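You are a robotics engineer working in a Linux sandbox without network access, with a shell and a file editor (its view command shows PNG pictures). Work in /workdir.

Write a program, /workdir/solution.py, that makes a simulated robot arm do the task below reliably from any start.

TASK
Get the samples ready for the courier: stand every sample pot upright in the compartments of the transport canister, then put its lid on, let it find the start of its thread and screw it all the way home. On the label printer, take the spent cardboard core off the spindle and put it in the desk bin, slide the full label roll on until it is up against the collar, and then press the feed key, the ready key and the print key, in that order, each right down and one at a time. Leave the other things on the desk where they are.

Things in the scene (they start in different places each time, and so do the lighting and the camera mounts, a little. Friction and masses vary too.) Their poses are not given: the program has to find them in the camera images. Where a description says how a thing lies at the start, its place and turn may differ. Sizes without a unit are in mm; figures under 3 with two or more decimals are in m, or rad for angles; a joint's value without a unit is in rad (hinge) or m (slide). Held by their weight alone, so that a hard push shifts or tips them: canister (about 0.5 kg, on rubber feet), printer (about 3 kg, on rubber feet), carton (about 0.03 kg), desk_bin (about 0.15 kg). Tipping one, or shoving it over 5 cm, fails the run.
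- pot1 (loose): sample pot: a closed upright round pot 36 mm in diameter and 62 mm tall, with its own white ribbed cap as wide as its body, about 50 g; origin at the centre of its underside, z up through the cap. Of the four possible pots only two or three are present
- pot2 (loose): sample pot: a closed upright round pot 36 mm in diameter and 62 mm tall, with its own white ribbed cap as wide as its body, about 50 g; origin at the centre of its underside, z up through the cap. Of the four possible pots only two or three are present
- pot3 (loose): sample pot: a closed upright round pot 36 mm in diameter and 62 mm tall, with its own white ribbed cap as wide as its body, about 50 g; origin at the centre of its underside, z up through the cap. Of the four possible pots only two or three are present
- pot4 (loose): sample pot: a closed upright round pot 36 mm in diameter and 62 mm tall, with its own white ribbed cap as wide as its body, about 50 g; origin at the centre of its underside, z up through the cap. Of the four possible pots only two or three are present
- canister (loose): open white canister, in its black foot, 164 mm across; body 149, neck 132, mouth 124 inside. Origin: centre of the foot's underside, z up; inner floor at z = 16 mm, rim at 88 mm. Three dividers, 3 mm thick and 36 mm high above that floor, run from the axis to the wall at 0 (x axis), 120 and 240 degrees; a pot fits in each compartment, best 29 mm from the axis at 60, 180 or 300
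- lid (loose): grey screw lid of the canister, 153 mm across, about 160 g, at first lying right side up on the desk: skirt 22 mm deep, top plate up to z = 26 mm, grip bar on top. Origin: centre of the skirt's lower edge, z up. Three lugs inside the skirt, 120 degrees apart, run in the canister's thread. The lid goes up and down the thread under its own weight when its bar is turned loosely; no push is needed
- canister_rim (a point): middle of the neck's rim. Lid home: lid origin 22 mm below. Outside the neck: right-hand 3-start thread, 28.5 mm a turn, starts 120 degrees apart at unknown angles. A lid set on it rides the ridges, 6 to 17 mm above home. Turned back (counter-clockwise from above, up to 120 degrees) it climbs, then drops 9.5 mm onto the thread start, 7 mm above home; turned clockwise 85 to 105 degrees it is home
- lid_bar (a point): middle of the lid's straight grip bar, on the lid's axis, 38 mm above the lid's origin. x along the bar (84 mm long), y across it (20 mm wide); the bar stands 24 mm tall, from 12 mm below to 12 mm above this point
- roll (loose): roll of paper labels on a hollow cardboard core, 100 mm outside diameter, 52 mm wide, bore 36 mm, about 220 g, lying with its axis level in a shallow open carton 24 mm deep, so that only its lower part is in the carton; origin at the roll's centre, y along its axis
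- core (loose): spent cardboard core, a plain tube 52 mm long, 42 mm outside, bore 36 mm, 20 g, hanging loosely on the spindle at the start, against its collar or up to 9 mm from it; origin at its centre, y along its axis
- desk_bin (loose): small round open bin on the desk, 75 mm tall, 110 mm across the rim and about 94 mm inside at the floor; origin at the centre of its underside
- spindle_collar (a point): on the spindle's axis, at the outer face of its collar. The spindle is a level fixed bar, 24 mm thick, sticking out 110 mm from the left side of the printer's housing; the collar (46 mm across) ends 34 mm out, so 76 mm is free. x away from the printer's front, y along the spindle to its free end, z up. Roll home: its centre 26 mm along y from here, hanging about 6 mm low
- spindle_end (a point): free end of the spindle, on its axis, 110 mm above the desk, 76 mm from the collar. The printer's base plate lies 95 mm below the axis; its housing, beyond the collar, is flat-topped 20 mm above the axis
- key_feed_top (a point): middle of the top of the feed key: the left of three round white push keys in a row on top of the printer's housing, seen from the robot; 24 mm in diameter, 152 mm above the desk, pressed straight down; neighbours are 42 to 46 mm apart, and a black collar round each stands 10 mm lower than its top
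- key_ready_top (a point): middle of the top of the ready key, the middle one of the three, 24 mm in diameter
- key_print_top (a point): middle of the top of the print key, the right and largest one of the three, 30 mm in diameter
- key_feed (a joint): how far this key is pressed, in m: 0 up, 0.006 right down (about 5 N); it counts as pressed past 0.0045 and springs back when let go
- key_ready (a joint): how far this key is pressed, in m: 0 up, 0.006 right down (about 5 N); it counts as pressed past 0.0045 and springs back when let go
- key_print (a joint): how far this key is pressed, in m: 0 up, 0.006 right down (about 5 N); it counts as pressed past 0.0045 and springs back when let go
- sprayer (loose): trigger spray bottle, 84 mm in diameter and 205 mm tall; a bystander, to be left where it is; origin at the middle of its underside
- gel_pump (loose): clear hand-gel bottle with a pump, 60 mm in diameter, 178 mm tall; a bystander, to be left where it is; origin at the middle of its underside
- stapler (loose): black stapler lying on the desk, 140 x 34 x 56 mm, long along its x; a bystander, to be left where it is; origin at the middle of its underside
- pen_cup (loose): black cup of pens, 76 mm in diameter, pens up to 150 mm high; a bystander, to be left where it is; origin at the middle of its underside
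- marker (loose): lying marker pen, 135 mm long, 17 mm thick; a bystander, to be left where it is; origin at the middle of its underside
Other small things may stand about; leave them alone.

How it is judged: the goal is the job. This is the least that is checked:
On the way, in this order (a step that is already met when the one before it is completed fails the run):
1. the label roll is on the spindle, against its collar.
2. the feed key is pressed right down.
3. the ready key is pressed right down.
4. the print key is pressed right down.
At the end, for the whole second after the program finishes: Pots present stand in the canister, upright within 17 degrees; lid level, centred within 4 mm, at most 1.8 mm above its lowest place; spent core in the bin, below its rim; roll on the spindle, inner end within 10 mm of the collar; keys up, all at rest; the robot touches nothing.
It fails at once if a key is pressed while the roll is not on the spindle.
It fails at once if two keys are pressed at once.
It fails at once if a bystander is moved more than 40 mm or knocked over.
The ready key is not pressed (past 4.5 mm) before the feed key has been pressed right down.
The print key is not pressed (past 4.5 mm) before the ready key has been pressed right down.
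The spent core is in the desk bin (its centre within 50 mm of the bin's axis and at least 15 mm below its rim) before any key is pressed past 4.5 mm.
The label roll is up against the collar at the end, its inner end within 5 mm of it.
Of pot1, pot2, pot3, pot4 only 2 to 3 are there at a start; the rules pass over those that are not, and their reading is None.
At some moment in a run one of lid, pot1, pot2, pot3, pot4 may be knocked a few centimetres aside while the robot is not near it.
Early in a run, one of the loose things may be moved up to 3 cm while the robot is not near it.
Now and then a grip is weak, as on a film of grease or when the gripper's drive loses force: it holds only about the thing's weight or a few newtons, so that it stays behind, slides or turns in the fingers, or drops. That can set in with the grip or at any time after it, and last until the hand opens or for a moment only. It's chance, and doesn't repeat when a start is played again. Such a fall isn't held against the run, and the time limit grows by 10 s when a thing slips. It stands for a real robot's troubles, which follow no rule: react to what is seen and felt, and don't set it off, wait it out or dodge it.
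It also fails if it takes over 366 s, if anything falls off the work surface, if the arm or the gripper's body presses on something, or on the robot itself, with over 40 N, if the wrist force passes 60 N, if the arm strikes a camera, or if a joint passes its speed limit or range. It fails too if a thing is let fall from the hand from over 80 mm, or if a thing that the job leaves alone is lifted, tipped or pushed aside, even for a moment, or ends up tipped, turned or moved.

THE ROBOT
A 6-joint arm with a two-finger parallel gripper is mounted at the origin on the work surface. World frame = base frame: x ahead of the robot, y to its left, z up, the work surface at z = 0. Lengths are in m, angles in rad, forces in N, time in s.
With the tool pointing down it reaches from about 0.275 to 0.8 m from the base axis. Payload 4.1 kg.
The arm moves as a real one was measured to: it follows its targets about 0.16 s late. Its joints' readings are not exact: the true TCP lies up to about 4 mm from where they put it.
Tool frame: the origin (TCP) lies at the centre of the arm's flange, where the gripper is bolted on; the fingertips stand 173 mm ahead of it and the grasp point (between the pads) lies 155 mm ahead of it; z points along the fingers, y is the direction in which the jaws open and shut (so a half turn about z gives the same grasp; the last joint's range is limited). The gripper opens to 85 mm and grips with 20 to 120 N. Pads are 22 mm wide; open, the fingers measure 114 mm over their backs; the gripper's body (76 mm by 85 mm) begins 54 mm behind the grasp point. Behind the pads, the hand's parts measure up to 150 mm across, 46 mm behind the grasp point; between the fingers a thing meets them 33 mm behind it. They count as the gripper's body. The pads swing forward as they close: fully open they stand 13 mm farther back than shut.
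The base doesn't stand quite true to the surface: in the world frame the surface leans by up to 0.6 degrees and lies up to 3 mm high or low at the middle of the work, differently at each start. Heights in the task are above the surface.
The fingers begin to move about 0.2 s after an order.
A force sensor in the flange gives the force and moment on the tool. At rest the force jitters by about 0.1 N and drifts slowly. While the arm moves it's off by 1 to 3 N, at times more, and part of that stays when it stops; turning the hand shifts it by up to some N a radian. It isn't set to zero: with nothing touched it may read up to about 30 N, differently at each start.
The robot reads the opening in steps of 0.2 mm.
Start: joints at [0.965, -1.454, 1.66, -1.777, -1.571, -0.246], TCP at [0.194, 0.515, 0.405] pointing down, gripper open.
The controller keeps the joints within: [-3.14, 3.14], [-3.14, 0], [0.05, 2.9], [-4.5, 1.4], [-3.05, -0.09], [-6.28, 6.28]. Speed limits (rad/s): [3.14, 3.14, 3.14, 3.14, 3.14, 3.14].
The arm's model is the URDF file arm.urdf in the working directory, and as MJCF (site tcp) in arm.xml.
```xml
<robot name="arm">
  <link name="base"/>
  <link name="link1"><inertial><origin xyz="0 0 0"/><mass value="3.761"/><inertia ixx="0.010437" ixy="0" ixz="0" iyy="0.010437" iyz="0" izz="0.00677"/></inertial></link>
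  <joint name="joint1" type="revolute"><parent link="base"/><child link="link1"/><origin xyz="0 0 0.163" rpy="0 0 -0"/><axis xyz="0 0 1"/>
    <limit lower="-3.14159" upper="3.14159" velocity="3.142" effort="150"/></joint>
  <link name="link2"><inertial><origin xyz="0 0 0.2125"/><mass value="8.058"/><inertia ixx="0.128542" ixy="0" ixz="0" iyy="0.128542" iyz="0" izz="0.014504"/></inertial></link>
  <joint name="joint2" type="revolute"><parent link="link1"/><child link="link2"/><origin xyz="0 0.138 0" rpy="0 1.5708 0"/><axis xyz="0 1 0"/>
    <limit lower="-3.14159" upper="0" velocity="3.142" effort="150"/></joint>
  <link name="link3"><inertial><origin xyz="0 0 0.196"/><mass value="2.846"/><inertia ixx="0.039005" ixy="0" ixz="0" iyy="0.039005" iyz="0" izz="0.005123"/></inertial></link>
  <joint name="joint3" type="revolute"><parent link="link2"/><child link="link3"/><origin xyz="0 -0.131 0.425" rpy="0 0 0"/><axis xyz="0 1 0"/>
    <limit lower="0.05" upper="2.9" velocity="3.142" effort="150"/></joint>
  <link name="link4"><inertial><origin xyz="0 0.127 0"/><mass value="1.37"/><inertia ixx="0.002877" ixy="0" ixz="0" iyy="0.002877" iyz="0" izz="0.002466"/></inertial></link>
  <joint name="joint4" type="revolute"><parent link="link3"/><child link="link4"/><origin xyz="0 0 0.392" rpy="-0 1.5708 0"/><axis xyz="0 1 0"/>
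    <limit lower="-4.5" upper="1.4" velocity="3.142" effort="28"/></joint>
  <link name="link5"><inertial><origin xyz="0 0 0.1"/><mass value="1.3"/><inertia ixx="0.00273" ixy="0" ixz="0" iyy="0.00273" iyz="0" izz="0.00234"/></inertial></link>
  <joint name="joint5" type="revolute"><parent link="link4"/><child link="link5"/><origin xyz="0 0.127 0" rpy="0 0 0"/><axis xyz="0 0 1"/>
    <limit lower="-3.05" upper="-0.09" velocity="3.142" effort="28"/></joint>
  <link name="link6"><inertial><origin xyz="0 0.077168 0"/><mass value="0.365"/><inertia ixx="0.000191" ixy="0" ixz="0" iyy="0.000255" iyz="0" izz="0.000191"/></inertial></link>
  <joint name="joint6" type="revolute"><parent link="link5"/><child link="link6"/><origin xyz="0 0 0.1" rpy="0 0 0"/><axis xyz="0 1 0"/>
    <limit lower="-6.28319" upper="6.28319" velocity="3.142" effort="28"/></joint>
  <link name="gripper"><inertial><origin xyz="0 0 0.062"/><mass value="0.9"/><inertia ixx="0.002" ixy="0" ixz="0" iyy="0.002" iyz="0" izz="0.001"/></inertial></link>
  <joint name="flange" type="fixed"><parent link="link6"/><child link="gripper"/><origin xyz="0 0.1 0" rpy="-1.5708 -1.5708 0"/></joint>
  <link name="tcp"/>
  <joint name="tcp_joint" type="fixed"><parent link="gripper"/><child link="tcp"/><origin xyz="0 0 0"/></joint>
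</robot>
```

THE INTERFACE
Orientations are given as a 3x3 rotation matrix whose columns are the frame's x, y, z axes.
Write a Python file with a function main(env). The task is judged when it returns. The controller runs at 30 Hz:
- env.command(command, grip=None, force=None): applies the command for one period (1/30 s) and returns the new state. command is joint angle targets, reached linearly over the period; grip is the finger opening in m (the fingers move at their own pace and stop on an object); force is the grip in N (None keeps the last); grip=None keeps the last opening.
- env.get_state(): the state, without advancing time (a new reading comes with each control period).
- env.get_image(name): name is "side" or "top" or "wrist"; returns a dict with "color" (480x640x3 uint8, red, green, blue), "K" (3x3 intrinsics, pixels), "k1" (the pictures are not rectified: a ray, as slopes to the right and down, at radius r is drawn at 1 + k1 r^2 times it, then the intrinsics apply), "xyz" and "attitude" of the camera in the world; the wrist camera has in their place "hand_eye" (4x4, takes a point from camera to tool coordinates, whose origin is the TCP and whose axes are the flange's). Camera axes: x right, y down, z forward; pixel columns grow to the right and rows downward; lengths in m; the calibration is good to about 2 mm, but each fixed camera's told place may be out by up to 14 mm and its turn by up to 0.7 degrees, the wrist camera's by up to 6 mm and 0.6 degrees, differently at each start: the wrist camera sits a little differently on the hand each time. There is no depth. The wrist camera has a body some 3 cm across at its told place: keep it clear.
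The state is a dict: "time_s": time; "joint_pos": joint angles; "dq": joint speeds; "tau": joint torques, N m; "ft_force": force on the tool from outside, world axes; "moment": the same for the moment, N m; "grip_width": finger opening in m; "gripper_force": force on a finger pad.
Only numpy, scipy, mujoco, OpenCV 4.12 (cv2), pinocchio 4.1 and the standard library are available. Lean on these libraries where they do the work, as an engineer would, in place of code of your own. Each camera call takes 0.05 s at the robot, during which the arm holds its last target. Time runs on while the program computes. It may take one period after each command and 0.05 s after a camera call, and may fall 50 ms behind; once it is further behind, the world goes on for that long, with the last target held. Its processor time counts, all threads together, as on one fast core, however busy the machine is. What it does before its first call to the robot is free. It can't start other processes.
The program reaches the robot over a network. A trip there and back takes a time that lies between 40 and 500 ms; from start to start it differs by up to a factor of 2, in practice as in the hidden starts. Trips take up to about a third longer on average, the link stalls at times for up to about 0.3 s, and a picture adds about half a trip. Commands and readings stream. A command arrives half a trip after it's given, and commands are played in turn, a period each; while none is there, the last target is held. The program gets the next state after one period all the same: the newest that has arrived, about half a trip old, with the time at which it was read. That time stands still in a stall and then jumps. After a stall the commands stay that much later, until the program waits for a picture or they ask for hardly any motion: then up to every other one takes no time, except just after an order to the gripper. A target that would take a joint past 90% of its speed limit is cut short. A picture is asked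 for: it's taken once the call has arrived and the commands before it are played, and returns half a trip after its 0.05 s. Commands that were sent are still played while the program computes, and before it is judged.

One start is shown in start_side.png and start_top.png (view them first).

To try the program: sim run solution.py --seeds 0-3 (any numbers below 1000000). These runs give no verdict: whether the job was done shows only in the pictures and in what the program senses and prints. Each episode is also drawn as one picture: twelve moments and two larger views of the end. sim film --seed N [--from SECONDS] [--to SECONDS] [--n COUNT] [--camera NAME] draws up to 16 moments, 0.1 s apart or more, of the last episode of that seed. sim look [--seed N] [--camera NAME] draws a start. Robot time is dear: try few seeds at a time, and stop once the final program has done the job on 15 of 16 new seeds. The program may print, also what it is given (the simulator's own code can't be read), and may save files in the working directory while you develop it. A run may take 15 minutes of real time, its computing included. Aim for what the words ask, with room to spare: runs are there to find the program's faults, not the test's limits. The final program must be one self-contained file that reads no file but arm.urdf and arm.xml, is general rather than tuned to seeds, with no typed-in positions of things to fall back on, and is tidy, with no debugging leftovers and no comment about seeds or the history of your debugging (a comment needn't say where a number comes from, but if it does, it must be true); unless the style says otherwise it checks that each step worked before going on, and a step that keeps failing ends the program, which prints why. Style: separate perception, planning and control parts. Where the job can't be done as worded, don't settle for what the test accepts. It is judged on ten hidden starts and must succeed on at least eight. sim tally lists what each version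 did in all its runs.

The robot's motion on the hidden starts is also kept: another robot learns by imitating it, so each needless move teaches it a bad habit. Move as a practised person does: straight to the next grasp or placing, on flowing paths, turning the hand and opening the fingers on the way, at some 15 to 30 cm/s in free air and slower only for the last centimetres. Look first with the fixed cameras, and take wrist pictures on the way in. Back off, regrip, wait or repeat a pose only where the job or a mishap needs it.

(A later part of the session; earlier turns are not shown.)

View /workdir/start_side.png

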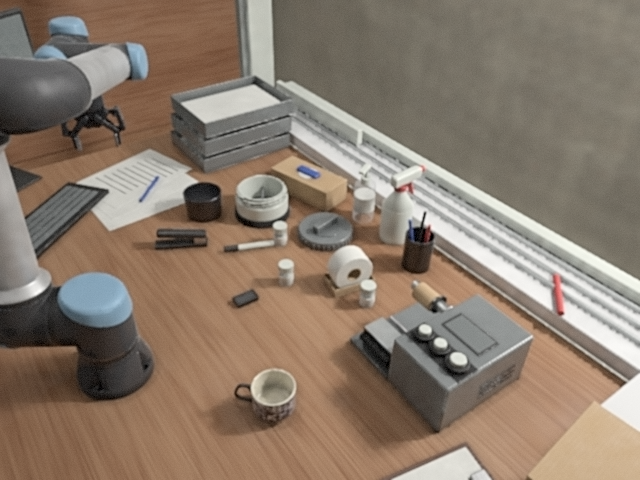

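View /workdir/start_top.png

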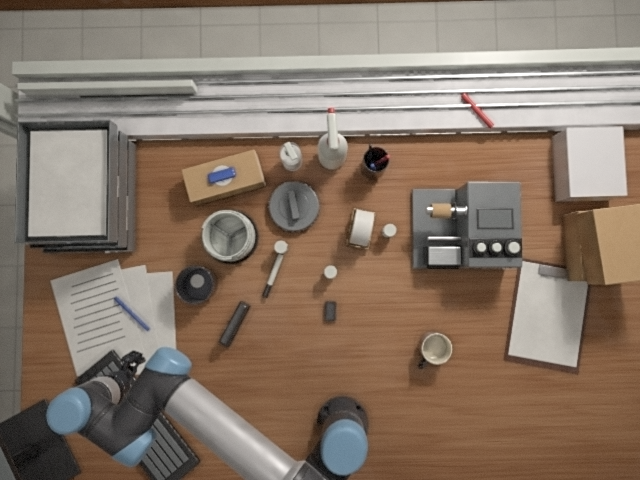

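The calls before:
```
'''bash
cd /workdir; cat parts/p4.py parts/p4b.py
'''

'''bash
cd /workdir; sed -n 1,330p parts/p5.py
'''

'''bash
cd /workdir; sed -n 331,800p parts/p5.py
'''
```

```text
# ======================================================================================
# Control
# ======================================================================================

class Kinematics:
    def __init__(self):
        self.model = pin.buildModelFromUrdf("arm.urdf")
        self.data = self.model.createData()
        self.tcp = self.model.getFrameId("tcp")

    def frame(self, joints):
        pin.framesForwardKinematics(self.model, self.data, np.asarray(joints, float))
        return self.data.oMf[self.tcp].homogeneous

    def pose(self, joints, yaw_near=0.0):
        frame = self.frame(joints)
        yaw = yaw_near + wrap(np.arctan2(frame[0, 1], -frame[1, 1]) - yaw_near)
        pitch = np.arctan2(frame[:3, 2] @ heading(yaw), -frame[2, 2])
        return hand_pose(frame[:3, 3] + GRASP_DEPTH * frame[:3, 2], yaw, pitch)

    def joints(self, pose, start):
        """Inverse kinematics, on the branch of the joints given as start; None if out of reach."""
        goal, joints = tool_frame(pose), np.array(start, float)
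        for _ in range(60):
            frame = self.frame(joints)
            error = np.r_[goal[:3, 3] - frame[:3, 3], pin.log3(goal[:3, :3] @ frame[:3, :3].T)]
            if abs(error).max() < 1e-6:
                inside = (joints > self.model.lowerPositionLimit + 0.03) & (joints < self.model.upperPositionLimit - 0.03)
                return joints if inside.all() else None
            jacobian = pin.computeFrameJacobian(self.model, self.data, joints, self.tcp,
                                                pin.LOCAL_WORLD_ALIGNED)
            step = np.linalg.solve(jacobian.T @ jacobian + 1e-6 * np.eye(6), jacobian.T @ error)
            joints += step * min(1.0, 0.4 / abs(step).max())
        return None


class Slipped(Exception):
    """The fingers have lost, or are about to lose, what they held."""


class Arm:
    """Streams hand poses to the robot and keeps track of the grip."""

    def __init__(self, env):
        self.env = env
        self.kinematics = Kinematics()
        self.state = env.get_state()
        self.recent = deque([self.state] * 20, maxlen=20)
        self.joints = np.array(self.state["joint_pos"], float)
        self.pose = self.kinematics.pose(self.joints)
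        self.opening, self.squeeze = FULL_OPENING, 20.0
        self.held_width = self.gripped_at = self.last_held_at = None

    @property
    def width(self):
        return self.state["grip_width"]

    def pad_force(self, count=1):
        return np.mean([self.recent[-1 - i]["gripper_force"] for i in range(count)])

    def measured_pose(self):
        return self.kinematics.pose(self.state["joint_pos"], self.pose[3])

    def wrench(self, count=2, ago=0):
        """Force and moment on the tool, averaged over a few readings that ended some periods ago."""
        return np.mean([np.r_[self.recent[-1 - i]["ft_force"], self.recent[-1 - i]["moment"]]
                        for i in range(ago, ago + count)], axis=0)

    def arrived(self, within=0.002):
        return np.linalg.norm((self.measured_pose() - self.pose) * [1, 1, 1, 0.15, 0.15]) < within

    def lost_grip(self):
        """The fingers have shut on nothing, or gone slack before the thing is off its support."""
        if self.held_width is None:
            return False
        just_begun = np.linalg.norm((self.pose - self.gripped_at)[:3]) < 0.02
        return self.width < self.held_width - 0.006 or (just_begun and self.pad_force() < 0.3 * self.squeeze)

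    def step(self, pose=None):
        if pose is not None:
            joints = self.kinematics.joints(pose, self.joints)
            if joints is None:
                raise StepFailed(f"the hand pose {np.round(pose, 3)} is out of reach")
            self.joints, self.pose = joints, pose
        self.state = self.env.command(self.joints, grip=self.opening, force=self.squeeze)
        self.recent.append(self.state)
        if self.held_width is not None and not self.lost_grip():
            self.last_held_at = self.measured_pose()

    def move(self, legs, until=None):
        """Follow the legs, but break off and return True as soon as until() is true."""
        path = timed_path(self.pose, legs)
        for i, pose in enumerate(path):
            self.step(pose)
            if self.lost_grip():
                self._give_up_grip(path[i:])
            if until is not None and until():
                return True
        return False

    def _give_up_grip(self, path):
        """Part the fingers and brake along what is left of the path."""
        self.opening, self.held_width = self.held_width + 0.008, None
        for progress in np.cumsum(np.linspace(1, 0, 8)[1:]):
            self.step(np.array([np.interp(progress, np.arange(len(path)), column) for column in path.T]))
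        raise Slipped

    def wait(self, until, longest):
        """Hold the pose until a condition is met; False if it was not met in time."""
        for _ in range(round(longest / PERIOD)):
            if until():
                return True
            self.step()
        return False

    def check_grip(self):
        if self.lost_grip():
            self._give_up_grip(self.pose[None])

    def shoot(self, camera):
        """A picture. The readings are old, so an arm that reads as nearly there has arrived."""
        self.wait(self.arrived, 1.5)
        shot = self.env.get_image(camera)
        self.state = self.env.get_state()
        self.recent.extend([self.state] * self.recent.maxlen)
        self.check_grip()
        return shot

    def grip(self, width, squeeze, tolerance):
        """Close on a thing of the given width."""
        def shut():
            earlier = self.recent[-5]
            return (self.width < before - 0.003 and self.state["time_s"] - earlier["time_s"] > 0.08
                    and abs(self.width - earlier["grip_width"]) < 0.0003)

        before = self.opening
        self.opening, self.squeeze = 0.0, squeeze
        self.wait(shut, 3.0)
        log('grip',self.width,self.state['gripper_force'],self.state['time_s'])  #DEV
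        if abs(self.width - width) > tolerance:
            self.release(before)
            return False
        self.held_width, self.gripped_at, self.last_held_at = self.width, self.pose, self.pose
        return True

    def release(self, opening):
        self.opening, self.held_width = opening, None
        self.wait(lambda: abs(self.width - opening) < 0.0015, 2.0)

    def feel(self, legs, direction, limit, free, where=lambda pose: True):
        """Follow the legs until the force along a direction is over its free value by the limit.

        Only poses that `where` accepts count. Returns the measured pose at the touch, or None.
        """
        def touching():
            return (self.wrench() - free)[:3] @ direction > limit and where(self.measured_pose())

        if not self.move(legs, touching):
            self.wait(lambda: touching() or self.arrived(0.0003), 1.2)
        return self.measured_pose() if touching() else None
```

```text
# ======================================================================================
# The job
# ======================================================================================

ATTEMPTS = 6
NO_LOAD = np.empty((0, 3))


class Retry(Exception):
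    """A step did not work this time, and is worth another go."""


class Worker:
    """What all steps share: the arm, the scene, and the moves that join looking and reaching."""

    def __init__(self, env):
        self.arm = Arm(env)
        self.aside = self.arm.pose
        self.first_shot = self.arm.shoot("wrist")
        self.scene = Scene(Picture.from_fixed_camera(self.arm.shoot("top")), self.arm.pose)
        self.camera = None
        self.carried, self.load = None, NO_LOAD

    def attempt(self, description, step, *arguments):
        for _ in range(ATTEMPTS):
            try:
                return step(*arguments)
            except Slipped:
                reason = "the grip gave way"
                self.carried.point = np.r_[self.arm.last_held_at[:2], self.carried.point[2]]
                self.carried, self.load = None, NO_LOAD
                log('SLIP',self.arm.last_held_at,self.arm.last_held_at-self.arm.gripped_at,self.arm.state['time_s'])  #DEV
            except Retry as trouble:
                reason = str(trouble)
            print(f"{description}: {reason}.")
        raise StepFailed(f"{description.lower()} keeps failing: {reason}")

    def body(self):
        return np.r_[hand_points(max(self.arm.opening, self.arm.width)), self.load]

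    def obstacles(self, *without):
        return Obstacles(self.scene, (self.carried, *without))

    def look(self):
        shot = self.arm.shoot("wrist")
        if self.camera is None:
            self.camera = WristCamera([self.first_shot, shot], self.arm.width)
        log('look',len(REC['pics']),self.arm.state['time_s'],self.arm.pose); REC['pics'].append((shot,tool_frame(self.arm.pose)@self.camera.hand_eye,self.arm.pose,self.arm.width))  #DEV
        return self.camera.picture(shot, tool_frame(self.arm.pose), self.arm.width)

    def survey(self):
        """Move the arm out of the top camera's way and look over the whole desk."""
        yaw = self.arm.pose[3]
        self.travel(hand_pose(self.aside[:3], nearest_turn(yaw, 10 * DEG, self.aside, yaw)))
        return self.scene.resurvey(self.arm.shoot("top"))

    def travel(self, goal, first=(), opening=None, gently=False):
        """Go over everything to the goal; the fingers are set once the hand is up and clear."""
        start = first[-1].pose if first else self.arm.pose
        body = self.body() if opening is None else np.r_[self.body(), hand_points(opening)]
        legs = self.obstacles().route(body, start, goal)

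        def set_fingers():
            if opening is not None and self.arm.pose[2] > legs[0].pose[2] - 0.025:
                self.arm.opening = opening

        self.arm.move([*first, *(slowed(legs) if gently else legs)], set_fingers)
        if opening is not None:
            self.arm.release(opening)

    def approach(self, pose, height, opening=None, back=0.03, first=()):
        """Travel to where the wrist camera has the pose in view, and take a picture."""
        obstacles = self.obstacles()
        body = self.body() if opening is None else hand_points(opening)
        lookout = shifted(pose, -back * heading(pose[3]))
        lookout[2] = max(height, obstacles.safe_height(body, lookout), obstacles.safe_height(body, pose))
        self.travel(lookout, first, opening)
        return self.look()

    def descend(self, pose):
        """From a lookout, across to above the pose and straight down."""
        self.arm.move(slowed(self.obstacles().route(self.body(), self.arm.pose, pose, ceiling=self.arm.pose[2])))

    def take(self, thing, width, squeeze, shape, tolerance=0.004):
        """Grip a thing, which from then on moves with the hand."""
        if not self.arm.grip(width, squeeze, tolerance):
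            raise Retry("the fingers missed")
        self.carried, self.load = thing, in_tool(shape, self.arm.pose)

    def let_go(self, opening):
        self.arm.release(opening)
        self.carried, self.load = None, NO_LOAD


class Step:
    """A part of the job."""

    def __init__(self, worker):
        self.worker, self.arm, self.scene, self.desk = worker, worker.arm, worker.scene, worker.scene.desk

    def search(self, thing, name, find):
        """Look from above for a thing that is not where it was expected, then start the step again."""
        found = find(self.worker.survey())
        if found is None:
            raise StepFailed(f"the {name} is not to be seen in a place and pose from which the hand could take it")
        thing.point, thing.yaw, thing.toppled = found.point, found.yaw, found.toppled
        raise Retry(f"the {name} was not where it was expected")

    def at_rest(self, seen, measure):
        """Watch a fallen thing until it has stopped rolling; None if it rolls out of view."""
        for _ in range(10):
            before, seen = seen, seen and measure(self.worker.look())
            if seen is None or apart(seen.point, before.point) < 0.001:
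                break
        return seen

    def sight_canister(self, picture, empty=False):
        """Measure the canister. Its dividers' heading is taken only while no pot hides them."""
        canister = self.scene.canister
        seen = measure_canister(picture, self.desk.above(canister.point, CANISTER_RIM))
        if seen is None:
            if not self.worker.camera.sightings:
                raise StepFailed("the canister's rim cannot be made out")
            return
        seen.yaw = canister.yaw + (wrap(seen.yaw - canister.yaw, 120 * DEG) if empty else 0.0)
        seen.point = self.worker.camera.refine(seen.point, tool_frame(self.arm.pose))
        self.scene.update(canister, seen)
        self.desk.note(seen.point, CANISTER_RIM, 0.001)


class PackPots(Step):
    SLOT_RADIUS = 0.0305
    GRASP_HEIGHT = 0.057
    CAP_SIDE = 0.012  # how far from its middle a lying pot is gripped
    OPENING, PARTING, SQUEEZE = 0.054, 0.043, 25

    def __init__(self, worker):
        super().__init__(worker)
        self.filled = set()

    def run(self):
        while self.scene.pots:
            pot = min(self.scene.pots, key=lambda pot: (pot.toppled, apart(pot.point, self.arm.pose)))
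            if self.worker.attempt("Packing a pot", self.pack, pot):
                self.scene.pots.remove(pot)
        self.check()

    def angle(self, slot):
        return self.scene.canister.yaw + (60 + 120 * slot) * DEG

    def slot_pose(self, slot, yaw_near):
        """The jaws lie across the compartment, with the camera over the canister's middle."""
        point = self.desk.above(self.scene.canister.point + self.SLOT_RADIUS * heading(self.angle(slot)),
                                CANISTER_FLOOR + self.GRASP_HEIGHT)
        return hand_pose(point, nearest_turn(self.angle(slot) + np.pi, 2 * np.pi, point, yaw_near))

    def next_slot(self, yaw):
        return min({0, 1, 2} - self.filled, key=lambda slot: abs(self.slot_pose(slot, yaw)[3] - yaw))

    def grasp_pose(self, pot, reluctance=1.0):
        """A grasp with room around it that shares out the turn to the compartment."""
        def effort(pose):
            onward = self.slot_pose(self.next_slot(pose[3]), pose[3])[3] - pose[3]
            return reluctance * (pose[3] - now) ** 2 + onward ** 2 / reluctance

        now, point = self.arm.pose[3], self.desk.above(pot.point, self.GRASP_HEIGHT)
        poses = [hand_pose(point, yaw) for yaw in turns_of(now, 10 * DEG, point) if abs(yaw - now) < 4.8]
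        pose = self.worker.obstacles(pot).best_pose(hand_points(self.OPENING), poses, effort)  #DEV
        log('clear',self.worker.obstacles(pot).clearance(hand_points(.054),pose)); return pose  #DEV
        return self.worker.obstacles(pot).best_pose(hand_points(self.OPENING), poses, effort)

    def standing(self, yaw):
        """The compartments in which a pot is seen to stand."""
        picture = self.worker.approach(hand_pose(self.scene.canister.point, yaw), 0.17)
        self.sight_canister(picture)
        return {slot for slot in range(3) if pot_in_compartment(picture, self.scene.canister.point, self.angle(slot))}

    def check(self):
        """See every pot standing, if need be from another side, where the shadows fall differently."""
        unseen, yaw = set(self.filled), self.arm.pose[3]
        for turn in (0.0, 1.0, 2.0):
            unseen -= self.standing(yaw - np.sign(yaw) * turn)
            if not unseen:
                return
        raise StepFailed("a pot does not stand upright in its compartment")

    def locate(self, pot):
        scene = self.scene
        others = [other for other in scene.pots if other is not pot]
        picture = self.worker.approach(self.grasp_pose(pot), 0.18, self.OPENING if self.worker.camera else None)
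        scene.glance(picture, [scene.canister, scene.lid, scene.bin, *others])
        taken = [(scene.canister.point, FOOT_RADIUS), (scene.bin.point, BIN_RADIUS), (scene.keys.point, 0.08),
                 *((other.point, 0.02) for other in others)]

        def lying(picture):
            return measure_lying_pot(picture, self.desk.above(pot.point, POT_RADIUS), taken)

        seen = measure_pot(picture, self.desk.above(pot.point, POT_HEIGHT), taken) or self.at_rest(lying(picture), lying)
        if seen is None:
            self.search(pot, "sample pot", lambda survey: next(iter(survey.pots(taken)), None) or survey.lying_pot(taken))
        scene.update(pot, seen)

    def lying_grasp(self, pot):
        """(pose, width) of a grasp on a lying pot: leaning over its cap if there is room, else from above."""
        obstacles, now = self.worker.obstacles(pot), self.arm.pose[3]
        near_cap = self.desk.above(pot.point + self.CAP_SIDE * heading(pot.yaw), POT_RADIUS + 0.006)
        middle = self.desk.above(pot.point, POT_RADIUS + 0.002)
        ways = [(near_cap, turn, side * lean * DEG, 2 * POT_RADIUS)
                for turn, side in ((np.pi, 1), (0.0, -1)) for lean in (45, 32, 20)]
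        ways += [(middle, quarter * np.pi / 2, 0.0, POT_HEIGHT if quarter % 2 else 2 * POT_RADIUS) for quarter in range(4)]
        options = []
        for point, turn, pitch, width in ways:
            pose = hand_pose(point, nearest_turn(pot.yaw + turn, 2 * np.pi, point, now, 0.8), pitch)
            room = obstacles.clearance(hand_points(width + 0.012), pose)
            if room > -0.004 and (pitch == 0 or comfortable(pose)):
                options.append((min(room, 0.012) + 0.005 * abs(pitch) - 0.0005 * abs(pose[3] - now), pose, width))
        if not options:
            raise StepFailed("a pot has fallen where the hand cannot get at it")
        return max(options, key=lambda option: option[0])[1:]

    def stand_up(self, pot):
        """Swing a lying pot upright and set it down or, if it is hemmed in, lay it in the open first."""
        worker = self.worker
        grasp, width = self.lying_grasp(pot)
        worker.travel(grasp, opening=width + 0.012, gently=True)
        worker.take(pot, width, 40, lying_pot_shape(pot.point, pot.yaw)[::4])
        swing = np.sign(grasp[4]) * np.pi / 2
        height = POT_HEIGHT / 2 + self.CAP_SIDE + 0.003 if swing else POT_RADIUS + 0.004
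        spots = [self.desk.above(grasp[:2] + step, height)
                 for step in np.mgrid[-0.24:0.25:0.04, -0.24:0.25:0.04].reshape(2, -1).T]
        places = [hand_pose(spot, yaw, grasp[4] - swing) for spot in spots
                  for yaw in turns_of(grasp[3], 45 * DEG, spot, 0.8) if abs(yaw - grasp[3]) < 2.4]
        elbow_room = NO_LOAD if swing else np.concatenate([circle(0.17 * UP, r, count=16) for r in (0.04, 0.08)])
        place = worker.obstacles().best_pose(np.r_[worker.body(), hand_points(width + 0.012), elbow_room],
                                             filter(comfortable, places),
                                             lambda pose: 10 * apart(pose, grasp) + abs(pose[3] - grasp[3]))
        log('STAND',grasp,place)  #DEV
        worker.travel(place, gently=True)
        pot.point = self.desk.above(placed(worker.load, place).mean(0), POT_HEIGHT)
        worker.let_go(width + 0.012)

    def pack(self, pot):
        """Returns False if the pot is found toppled and is left until the standing ones are out of the way."""
        arm, worker = self.arm, self.worker
        if apart(pot.point, self.scene.canister.point) < FOOT_RADIUS:
            standing = self.standing(arm.pose[3])
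            if standing - self.filled:
                self.filled |= standing
                return True
        self.locate(pot)
        if pot.toppled:
            if not all(other.toppled for other in self.scene.pots):
                return False
            self.stand_up(pot)
            raise Retry("it had toppled")
        self.desk.note(pot.point, POT_HEIGHT, 0.003)
        arm.opening = self.OPENING
        grasp = self.grasp_pose(pot, reluctance=4.0)
        worker.descend(grasp)
        worker.take(pot, 2 * POT_RADIUS, self.SQUEEZE, standing_pot_shape(pot.point)[::4])

        slot = self.next_slot(arm.pose[3])
        picture = worker.approach(self.slot_pose(slot, arm.pose[3]), 0.18, back=0.0)
        cap = arm.pose[:3] + (self.desk.height(grasp) + POT_HEIGHT - grasp[2]) * UP
        cap = cap + credible_slide(measure_held_pot(picture, cap, arm.pose[3]), cap, arm.pose[3])
        picture.hide(standing_pot_shape(cap))
        self.sight_canister(picture, empty=not self.filled)
        off_plan = cap - arm.pose[:3] - (POT_HEIGHT - self.GRASP_HEIGHT) * UP
        worker.descend(shifted(self.slot_pose(slot, arm.pose[3]), 0.0015 * UP - off_plan))
        worker.let_go(self.PARTING)
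        self.filled.add(slot)
        return True


class CloseCanister(Step):
    OPENING, LOOSE, SQUEEZE = 0.044, 0.024, 40
    ABOVE_PLATE = 0.006 + tip_reach(BAR_WIDTH)
    HOVER = 0.038
    SLACK = 11 * DEG  # how far the loose fingers turn, either way, before they move the bar
    SPARE_TURN = 3.0
    TIGHT = 3.2  # N on a pad

    def run(self):
        self.worker.attempt("Putting the lid on", self.put_on)
        self.worker.attempt("Screwing the lid home", self.screw)

    @property
    def home(self):
        """The middle of the lid's top plate when the lid is home."""
        return self.scene.canister.point + (LID_HOME + LID_PLATE - CANISTER_RIM) * UP

    def screwing_yaw(self, yaw):
        """The nearest heading that leaves the last joint room to turn the lid both ways."""
        return nearest_turn(yaw, 10 * DEG, self.home, yaw, self.SPARE_TURN)

    def grasp_pose(self):
        def effort(pose):
            return abs(pose[3] - self.arm.pose[3]) + abs(self.screwing_yaw(pose[3]) - pose[3])

        lid = self.scene.lid
        poses = [hand_pose(lid.point + self.ABOVE_PLATE * UP, yaw) for yaw in turns_of(lid.yaw, np.pi, lid.point)]
        return self.worker.obstacles(lid).best_pose(hand_points(self.OPENING), poses, effort)

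    def plate_below_fingers(self):
        expected = self.arm.pose[:3] - (self.ABOVE_PLATE + 0.004) * UP
        plate, share = fit_lid(self.worker.look(), expected, [0.003, 0.003, 0.01], (24, 12, 8, 6))
        log('plate: to hand',(plate-expected)*1e3-4*UP,'to home',(plate-self.home)*1e3,share)  #DEV
        return plate if share > 0.3 else None

    def locate(self):
        """Find the lid on the desk or, if it was dropped there, on top of the canister."""
        lid, canister = self.scene.lid, self.scene.canister
        on_canister = apart(lid.point, canister.point) < NECK_RADIUS
        avoid = [] if on_canister else [(canister.point, 0.1)]
        lid.point = self.desk.above(lid.point, LID_PLATE + on_canister * (LID_HOME + THREAD_CREST))
        picture = self.worker.approach(self.grasp_pose(), lid.point[2] + 0.155, self.OPENING)
        seen = measure_lid(picture, lid.point, avoid)
        if seen is None:
            self.search(lid, "lid", lambda survey: survey.lid([(canister.point, 0.1)]))
        if abs(seen.point[2] - self.desk.height(seen.point) - LID_PLATE) < 0.008:
            self.desk.note(seen.point, LID_PLATE, 0.002)
            seen.point = self.desk.above(seen.point, LID_PLATE)
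        self.scene.update(lid, seen)

    def put_on(self):
        arm, worker, lid = self.arm, self.worker, self.scene.lid
        self.locate()
        worker.descend(self.grasp_pose())
        skirt = lid.point - LID_PLATE * UP
        worker.take(lid, BAR_WIDTH, self.SQUEEZE,
```

```text
                    np.r_[circle(skirt, LID_RADIUS, count=36), circle(skirt, LID_RADIUS / 2, count=12)])

        plate = self.home + self.HOVER * UP
        hover = hand_pose(plate + self.ABOVE_PLATE * UP, self.screwing_yaw(arm.pose[3]))
        worker.travel(hover)
        slide = credible_slide(self.plate_below_fingers(), plate, hover[3])
        seat = shifted(hover, (THREAD_CREST - self.HOVER) * UP - slide)
        arm.move([Leg(at_height(seat, hover[2] - 0.004), NEAR_SPEED, 0.004), Leg(seat, 0.035)])
        worker.let_go(self.LOOSE)
        lid.point = self.home

    def find_thread(self, height):
        """Turn back until the lid is felt to drop; returns the hand's heading then, or None.

        The hand starts to climb a little later than the lid does, so the bar bears up on the
        pads until the lugs run off the ridges.
        """
        arm = self.arm

        def dropped():
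            return ((arm.wrench(3, ago=4) - arm.wrench())[2] > 3.0 and arm.pad_force() < 2.5
                    and arm.measured_pose()[3] > ready[3] + self.SLACK / 2)

        ready = hand_pose(self.home + (height + self.ABOVE_PLATE) * UP, arm.pose[3] + self.SLACK / 2)
        bearing = screwed(ready, 1.6 * self.SLACK, 0.0)
        end = screwed(bearing, np.clip((THREAD_CREST + 0.004 - height) / THREAD_LEAD, 30 * DEG, 130 * DEG), 0.98)
        felt = arm.move([Leg(ready, NEAR_SPEED, 0.003, 0.6), Leg(bearing, turn_rate=0.9), Leg(end, turn_rate=0.9)],
                        dropped) or arm.wait(dropped, 0.6)
        log('thread',felt,arm.wrench(3,4)[2]-arm.wrench()[2],'turn',(arm.measured_pose()[3]-ready[3])/DEG,'h',height,'implied h',THREAD_CREST-(arm.measured_pose()[3]-ready[3]-10*DEG)*THREAD_LEAD,arm.state['time_s'])  #DEV
        return arm.measured_pose()[3] if felt else None

    def tighten(self, earliest, latest):
        """Turn clockwise until the lid resists, given the headings between which the thread starts.

        The hand sinks more slowly than the lid, so that it never bears down on it. The torque is
        read from the pads, because the wrist sensor's zero shifts as the hand turns.
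        Returns whether the lid first ran freely and then came tight.
        """
        arm, drag = self.arm, []

        def tight():
            turned = earliest - 2 * self.SLACK - arm.measured_pose()[3]
            if 55 * DEG < turned < 80 * DEG:
                drag.append(arm.pad_force())
            return turned > 100 * DEG and arm.pad_force(3) > self.TIGHT

        def turn_to(pose, yaw, follow, sink=0.0):
            pose = screwed(pose, yaw - pose[3], follow)
            return at_height(pose, max(pose[2] - sink, self.home[2] + self.ABOVE_PLATE))

        engaged = turn_to(arm.pose, arm.pose[3] - 1.3 * self.SLACK, 0.0, sink=0.006)
        nearly = turn_to(engaged, earliest - 2 * self.SLACK - 92 * DEG, 0.7)
        beyond = turn_to(nearly, latest - 2 * self.SLACK - 130 * DEG, 0.0)
        stopped = arm.move([Leg(screwed(arm.pose, 3 * DEG, 1.0), blend=0.001, turn_rate=0.9),
                            Leg(engaged, blend=0.005, turn_rate=0.7), Leg(nearly, blend=0.01, turn_rate=1.0),
                            Leg(beyond, turn_rate=0.3)], tight) or arm.wait(tight, 0.7)
        log('stop',stopped,np.median(drag),(earliest - 2 * self.SLACK - arm.measured_pose()[3])/DEG,arm.state['time_s'])  #DEV
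        return stopped and min(drag, default=0.0) < self.TIGHT

    def screw(self):
        arm = self.arm
        arm.release(self.LOOSE)
        plate = self.plate_below_fingers()
        if plate is None:
            raise Retry("the lid cannot be made out on the canister")
        begun = arm.pose[3]
        drop = self.find_thread(max(plate[2] - self.home[2], THREAD_START))
        tight = self.tighten(*((arm.pose[3], begun) if drop is None else (drop, drop)))
        self.worker.let_go(self.OPENING)
        plate = self.plate_below_fingers()
        if not (tight if plate is None else plate[2] - self.home[2] < (0.006 if tight else 0.0015)):
            raise Retry("it has not gone right down")


class DiscardCore(Step):
    OPENING, SQUEEZE = 0.062, 25
    RELEASE_HEIGHT = 0.06

    def run(self):
        self.worker.attempt("Binning the spent core", self.discard)

    def grasp_pose(self):
        """Across the hanging core, with the camera over the printer's housing."""
        point = self.desk.above(self.scene.core.point, HANGING_HEIGHT + 0.004)
        return hand_pose(point, nearest_turn(self.scene.printer.yaw + np.pi, 2 * np.pi, point, self.arm.pose[3]))

    def take_off_spindle(self):
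        """Grip the hanging core; returns the legs that draw it off, or None if it hangs there no more."""
        arm, worker, scene, core = self.arm, self.worker, self.scene, self.scene.core
        picture = worker.approach(self.grasp_pose(), 0.21, self.OPENING, back=0.04)
        near, yaw = self.desk.above(core.point, HANGING_HEIGHT), scene.printer.yaw
        if scene.collar is None:
            seen = measure_hanging_core(picture, near, square_yaw(picture, near - 0.04 * heading(yaw), 0.10, yaw))
            if seen is None:
                raise Retry("the core cannot be made out on the spindle")
            self.desk.note(seen.point, HANGING_HEIGHT, 0.002)
            scene.update(scene.printer, seen)
            scene.collar = measure_collar(picture, seen)
        else:
            seen = measure_hanging_core(picture, near, yaw)
            if seen is None or not scene.by_spindle(seen.point, 0.005):
                return None
        scene.update(core, seen)
        worker.descend(self.grasp_pose())
        worker.take(core, 2 * CORE_RADIUS, self.SQUEEZE, core_shape(core.point, core.yaw)[::4])
        axis = heading(core.yaw)
        lifted = shifted(arm.pose, 0.005 * UP + 0.004 * axis)
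        stroke = SPINDLE_FREE + CORE_LENGTH / 2 + 0.009 - (core.point - scene.collar.point) @ axis
        return [Leg(lifted, NEAR_SPEED, 0.003), Leg(shifted(lifted, stroke * axis), 0.15, 0.010)]

    def pick_up(self):
        """Grip a core that has fallen."""
        arm, worker, scene, core = self.arm, self.worker, self.scene, self.scene.core
        avoid = [(scene.roll.point, 0.045)]

        def fallen(picture):
            return measure_fallen_core(picture, self.desk.above(core.point, CORE_RADIUS + 0.004), avoid)

        picture = worker.approach(hand_pose(core.point, arm.pose[3]), 0.20, 0.066)
        seen = self.at_rest(fallen(picture), fallen)
        if seen is None:
            self.search(core, "spent core", lambda survey: survey.fallen_core(avoid))
        scene.update(core, seen)
        base = PRINTER_BASE if scene.on_printer(core.point) else 0.0
        point = self.desk.above(core.point, base + CORE_RADIUS + 0.004)
        obstacles, body = worker.obstacles(), hand_points(0.066)
        grasp = obstacles.best_pose(body, [hand_pose(point, yaw) for yaw in turns_of(core.yaw, np.pi / 2, point)],
                                    lambda pose: abs(pose[3] - arm.pose[3]) + 12 * abs(np.sin(pose[3] - core.yaw)))
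        log('PICK core',grasp,obstacles.clearance(body, grasp))  #DEV
        if obstacles.clearance(body, grasp) < -0.004:
            raise StepFailed("the spent core has fallen where the hand cannot reach it")
        worker.descend(grasp)
        worker.take(core, CORE_RADIUS + CORE_LENGTH / 2, self.SQUEEZE, core_shape(core.point, core.yaw)[::4], 0.009)
        return []

    def discard(self):
        arm, worker, scene, core = self.arm, self.worker, self.scene, self.scene.core
        if apart(core.point, scene.bin.point) < BIN_RADIUS + 0.03:
            if core_in_bin(self.sight_bin(arm.pose[3]), scene.bin.point):
                return
        first = self.take_off_spindle() if scene.collar is None or scene.by_spindle(core.point, 0.045) else None
        if first is None:
            first = self.pick_up()
        onward = nearest_turn(scene.collar.yaw + np.pi / 2, 2 * np.pi, scene.roll.point, arm.pose[3])
        self.sight_bin((arm.pose[3] + onward) / 2, first)
        worker.descend(hand_pose(self.desk.above(scene.bin.point, self.RELEASE_HEIGHT), arm.pose[3]))
        worker.let_go(arm.held_width + 0.008)
        core.point = self.desk.above(scene.bin.point, CORE_RADIUS)
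        if not core_in_bin(worker.look(), scene.bin.point):
            raise Retry("it is not seen in the bin")

    def sight_bin(self, yaw, first=()):
        bin_ = self.scene.bin
        picture = self.worker.approach(hand_pose(bin_.point, yaw), 0.18, back=0.02, first=first)
        if len(self.worker.load):
            picture.hide(placed(self.worker.load, self.arm.pose))
        seen = measure_bin(picture, self.desk.above(bin_.point, BIN_HEIGHT))
        if seen is None:
            raise StepFailed("the bin cannot be made out")
        self.scene.update(bin_, seen)
        return picture


class LoadRoll(Step):
    OPENING, PARTING, SQUEEZE = 0.074, 0.062, 60
    HOLD = COLLAR_RADIUS + 0.009 + tip_reach(ROLL_WIDTH)  # above the axis, so the fingertips clear the collar
    IN_CARTON = ROLL_RADIUS + 0.002

    def run(self):
        """Returns the picture that shows the roll home; the keys are in it too."""
        return self.worker.attempt("Loading the label roll", self.load)

    def grasp_pose(self, height):
        """Across the roll's faces, above the bore, with the camera towards the robot."""
        roll, collar = self.scene.roll, self.scene.collar
        point = self.desk.above(roll.point, height + self.HOLD)
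        yaw = collar.yaw + np.pi / 2 + wrap(roll.yaw - collar.yaw, np.pi)
        return hand_pose(point, nearest_turn(yaw, 2 * np.pi, point, self.arm.pose[3]))

    def home_pose(self):
        collar = self.scene.collar
        point = self.desk.above(collar.point + ROLL_WIDTH / 2 * heading(collar.yaw), SPINDLE_HEIGHT + self.HOLD)
        return hand_pose(point, nearest_turn(collar.yaw + np.pi / 2, 2 * np.pi, point, self.arm.pose[3]))

    def hanging_roll(self, picture):
        """The roll, if it is seen to hang on the spindle."""
        collar = self.scene.collar
        return measure_hanging_roll(picture, Thing(self.desk.above(collar.point, HANGING_HEIGHT), collar.yaw))

    def take_hanging(self):
        """Grip a roll that was left part of the way on; False if it is not on the spindle."""
        roll = self.scene.roll
        seen = self.hanging_roll(self.worker.approach(self.grasp_pose(HANGING_HEIGHT), 0.25, self.PARTING))
        if seen is not None:
            self.scene.update(roll, seen)
            self.worker.descend(self.grasp_pose(HANGING_HEIGHT))
            self.worker.take(roll, ROLL_WIDTH, self.SQUEEZE, roll_shape(roll.point, roll.yaw)[::2])
        return seen is not None

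    def bring_to_spindle(self):
        """Fetch the roll and hold it before the spindle's end; returns how far it has slid in the fingers."""
        arm, worker, scene, roll = self.arm, self.worker, self.scene, self.scene.roll
        picture = worker.approach(self.grasp_pose(self.IN_CARTON), 0.21, self.OPENING)
        height = ROLL_RADIUS + PRINTER_BASE if scene.on_printer(roll.point) else self.IN_CARTON
        avoid = [(scene.canister.point, 0.09), *scene.bright_parts()]
        seen = measure_roll(picture, self.desk.above(roll.point, height), avoid)
        if seen is None:
            self.search(roll, "label roll", lambda survey: survey.roll(avoid))
        scene.update(roll, seen)
        log('desk',self.desk.height(roll.point))  #DEV
        measured = roll.point[2] - self.desk.height(roll.point)
        worker.descend(self.grasp_pose(measured if measured > height + 0.006 else height))
        worker.take(roll, ROLL_WIDTH, self.SQUEEZE, roll_shape(roll.point, roll.yaw)[::2])

        worker.travel(shifted(self.home_pose(), (SPINDLE_FREE + 0.008) * heading(scene.collar.yaw)))
        held = Thing(arm.pose[:3] - self.HOLD * UP, scene.collar.yaw)
        return credible_slide(measure_held_roll(worker.look(), held), held.point, arm.pose[3], noise=0.007)

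    def push_home(self, home):
        """Slide the roll along the spindle until the collar is felt, then let it down."""
        arm, axis = self.arm, heading(self.scene.collar.yaw)
        out = (arm.pose - home)[:3] @ axis
        start = shifted(home, out * axis)
        legs = [Leg(start, 0.03, 0.002), Leg(shifted(home, min(out, SPINDLE_FREE - 0.008) * axis), 0.025),
                Leg(shifted(home, min(out, 0.003) * axis), NEAR_SPEED), Leg(shifted(home, -0.005 * axis), 0.005)]
        stop = arm.feel(legs, axis, 5.0, arm.wrench())
        short = 0.0 if stop is None else (stop - home)[:3] @ axis
        log('roll stop',None if stop is None else short)  #DEV
        if short > SPINDLE_FREE - ROLL_WIDTH / 2 - 0.008:
            arm.move([Leg(start, NEAR_SPEED)])
            arm.wait(arm.arrived, 1.5)
            return False
        arm.move([Leg(shifted(home, (short + 0.0005) * axis - 0.003 * UP), 0.03)])
        self.worker.let_go(self.PARTING)
        self.scene.roll.point, self.scene.roll.yaw = self.desk.above(arm.pose, HANGING_HEIGHT), self.scene.collar.yaw
        return True

    def load(self):
        scene = self.scene
        home = self.home_pose()
        if not (scene.by_spindle(scene.roll.point, 0.0) and self.take_hanging()):
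            slide = self.bring_to_spindle()
            home = shifted(self.home_pose(), -slide)
        across = heading(home[3])
        if not any(self.push_home(shifted(home, 0.005 * nudge)) for nudge in (0 * UP, UP, -UP, across, -across)):
            raise StepFailed("the roll does not go onto the spindle")

        over_collar = shifted(home, 0.03 * across - 0.045 * heading(scene.collar.yaw))
        picture = self.worker.approach(over_collar, 0.27, opening=0.0, back=0.0)
        seen = self.hanging_roll(picture)
        if seen is None:
            raise Retry("it is not seen on the spindle")
        log('roll gap',(seen.point - scene.collar.point) @ heading(scene.collar.yaw)-.026)  #DEV
        if (seen.point - scene.collar.point) @ heading(scene.collar.yaw) > ROLL_WIDTH / 2 + 0.004:
            raise Retry("it is not up against the collar")
        return picture


class PressKeys(Step):
    HARD_STOP = 8.5  # N, well over the key's spring

    def __init__(self, worker):
        super().__init__(worker)
        self.free = self.arm.wrench()
        self.bottom = None

    def run(self, picture):
        keys = measure_keys(picture, self.desk.above(self.scene.keys.point, KEY_HEIGHT))
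        if keys is None:
            raise StepFailed("the keys cannot be made out")
        for name, key in zip(KEY_RADII, keys):
            self.press(name, key)
        self.arm.move([Leg(shifted(self.arm.pose, 0.05 * UP))])
        self.arm.wait(self.arm.arrived, 1.5)

    def press(self, name, key):
        """Press with shut fingers until the key's hard stop is felt; the first key shows how deep that is."""
        arm = self.arm
        bottom = hand_pose(key + (tip_reach(0.0) - KEY_TRAVEL) * UP, arm.pose[3])
        over = shifted(bottom, 0.022 * UP)
        legs = [Leg(at_height(arm.pose, max(arm.pose[2], over[2])), blend=0.01), Leg(over, blend=0.01)]
        creep = Leg(shifted(bottom, -0.007 * UP), 0.0035)
        if self.bottom is None:
            legs += [Leg(shifted(bottom, 0.003 * UP), NEAR_SPEED), creep]
        else:
            legs += [Leg(at_height(bottom, self.bottom + 0.002), NEAR_SPEED), Leg(at_height(bottom, self.bottom - 0.001), 0.02)]

        def feel(legs):
            return arm.feel(legs, UP, self.HARD_STOP, self.free, lambda pose: apart(pose, key) < 0.004)

        stop = feel(legs)
        if stop is None:
            stop = feel([creep])
        log('key',None if stop is None else stop[2]-bottom[2],arm.state['time_s'])  #DEV
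        if stop is None or stop[2] > bottom[2] + 0.007:
            raise StepFailed(f"the {name} key's stop was not felt where it should be")
        self.bottom = stop[2]


def main(env):
    try:
        worker = Worker(env)
        PackPots(worker).run()
        CloseCanister(worker).run()
        DiscardCore(worker).run()
        picture = LoadRoll(worker).run()
        PressKeys(worker).run(picture)
    except StepFailed as failure:
        print(f"Stopped: {failure}.")
    else:
        print("Done: samples packed, printer reloaded, keys pressed.")
```

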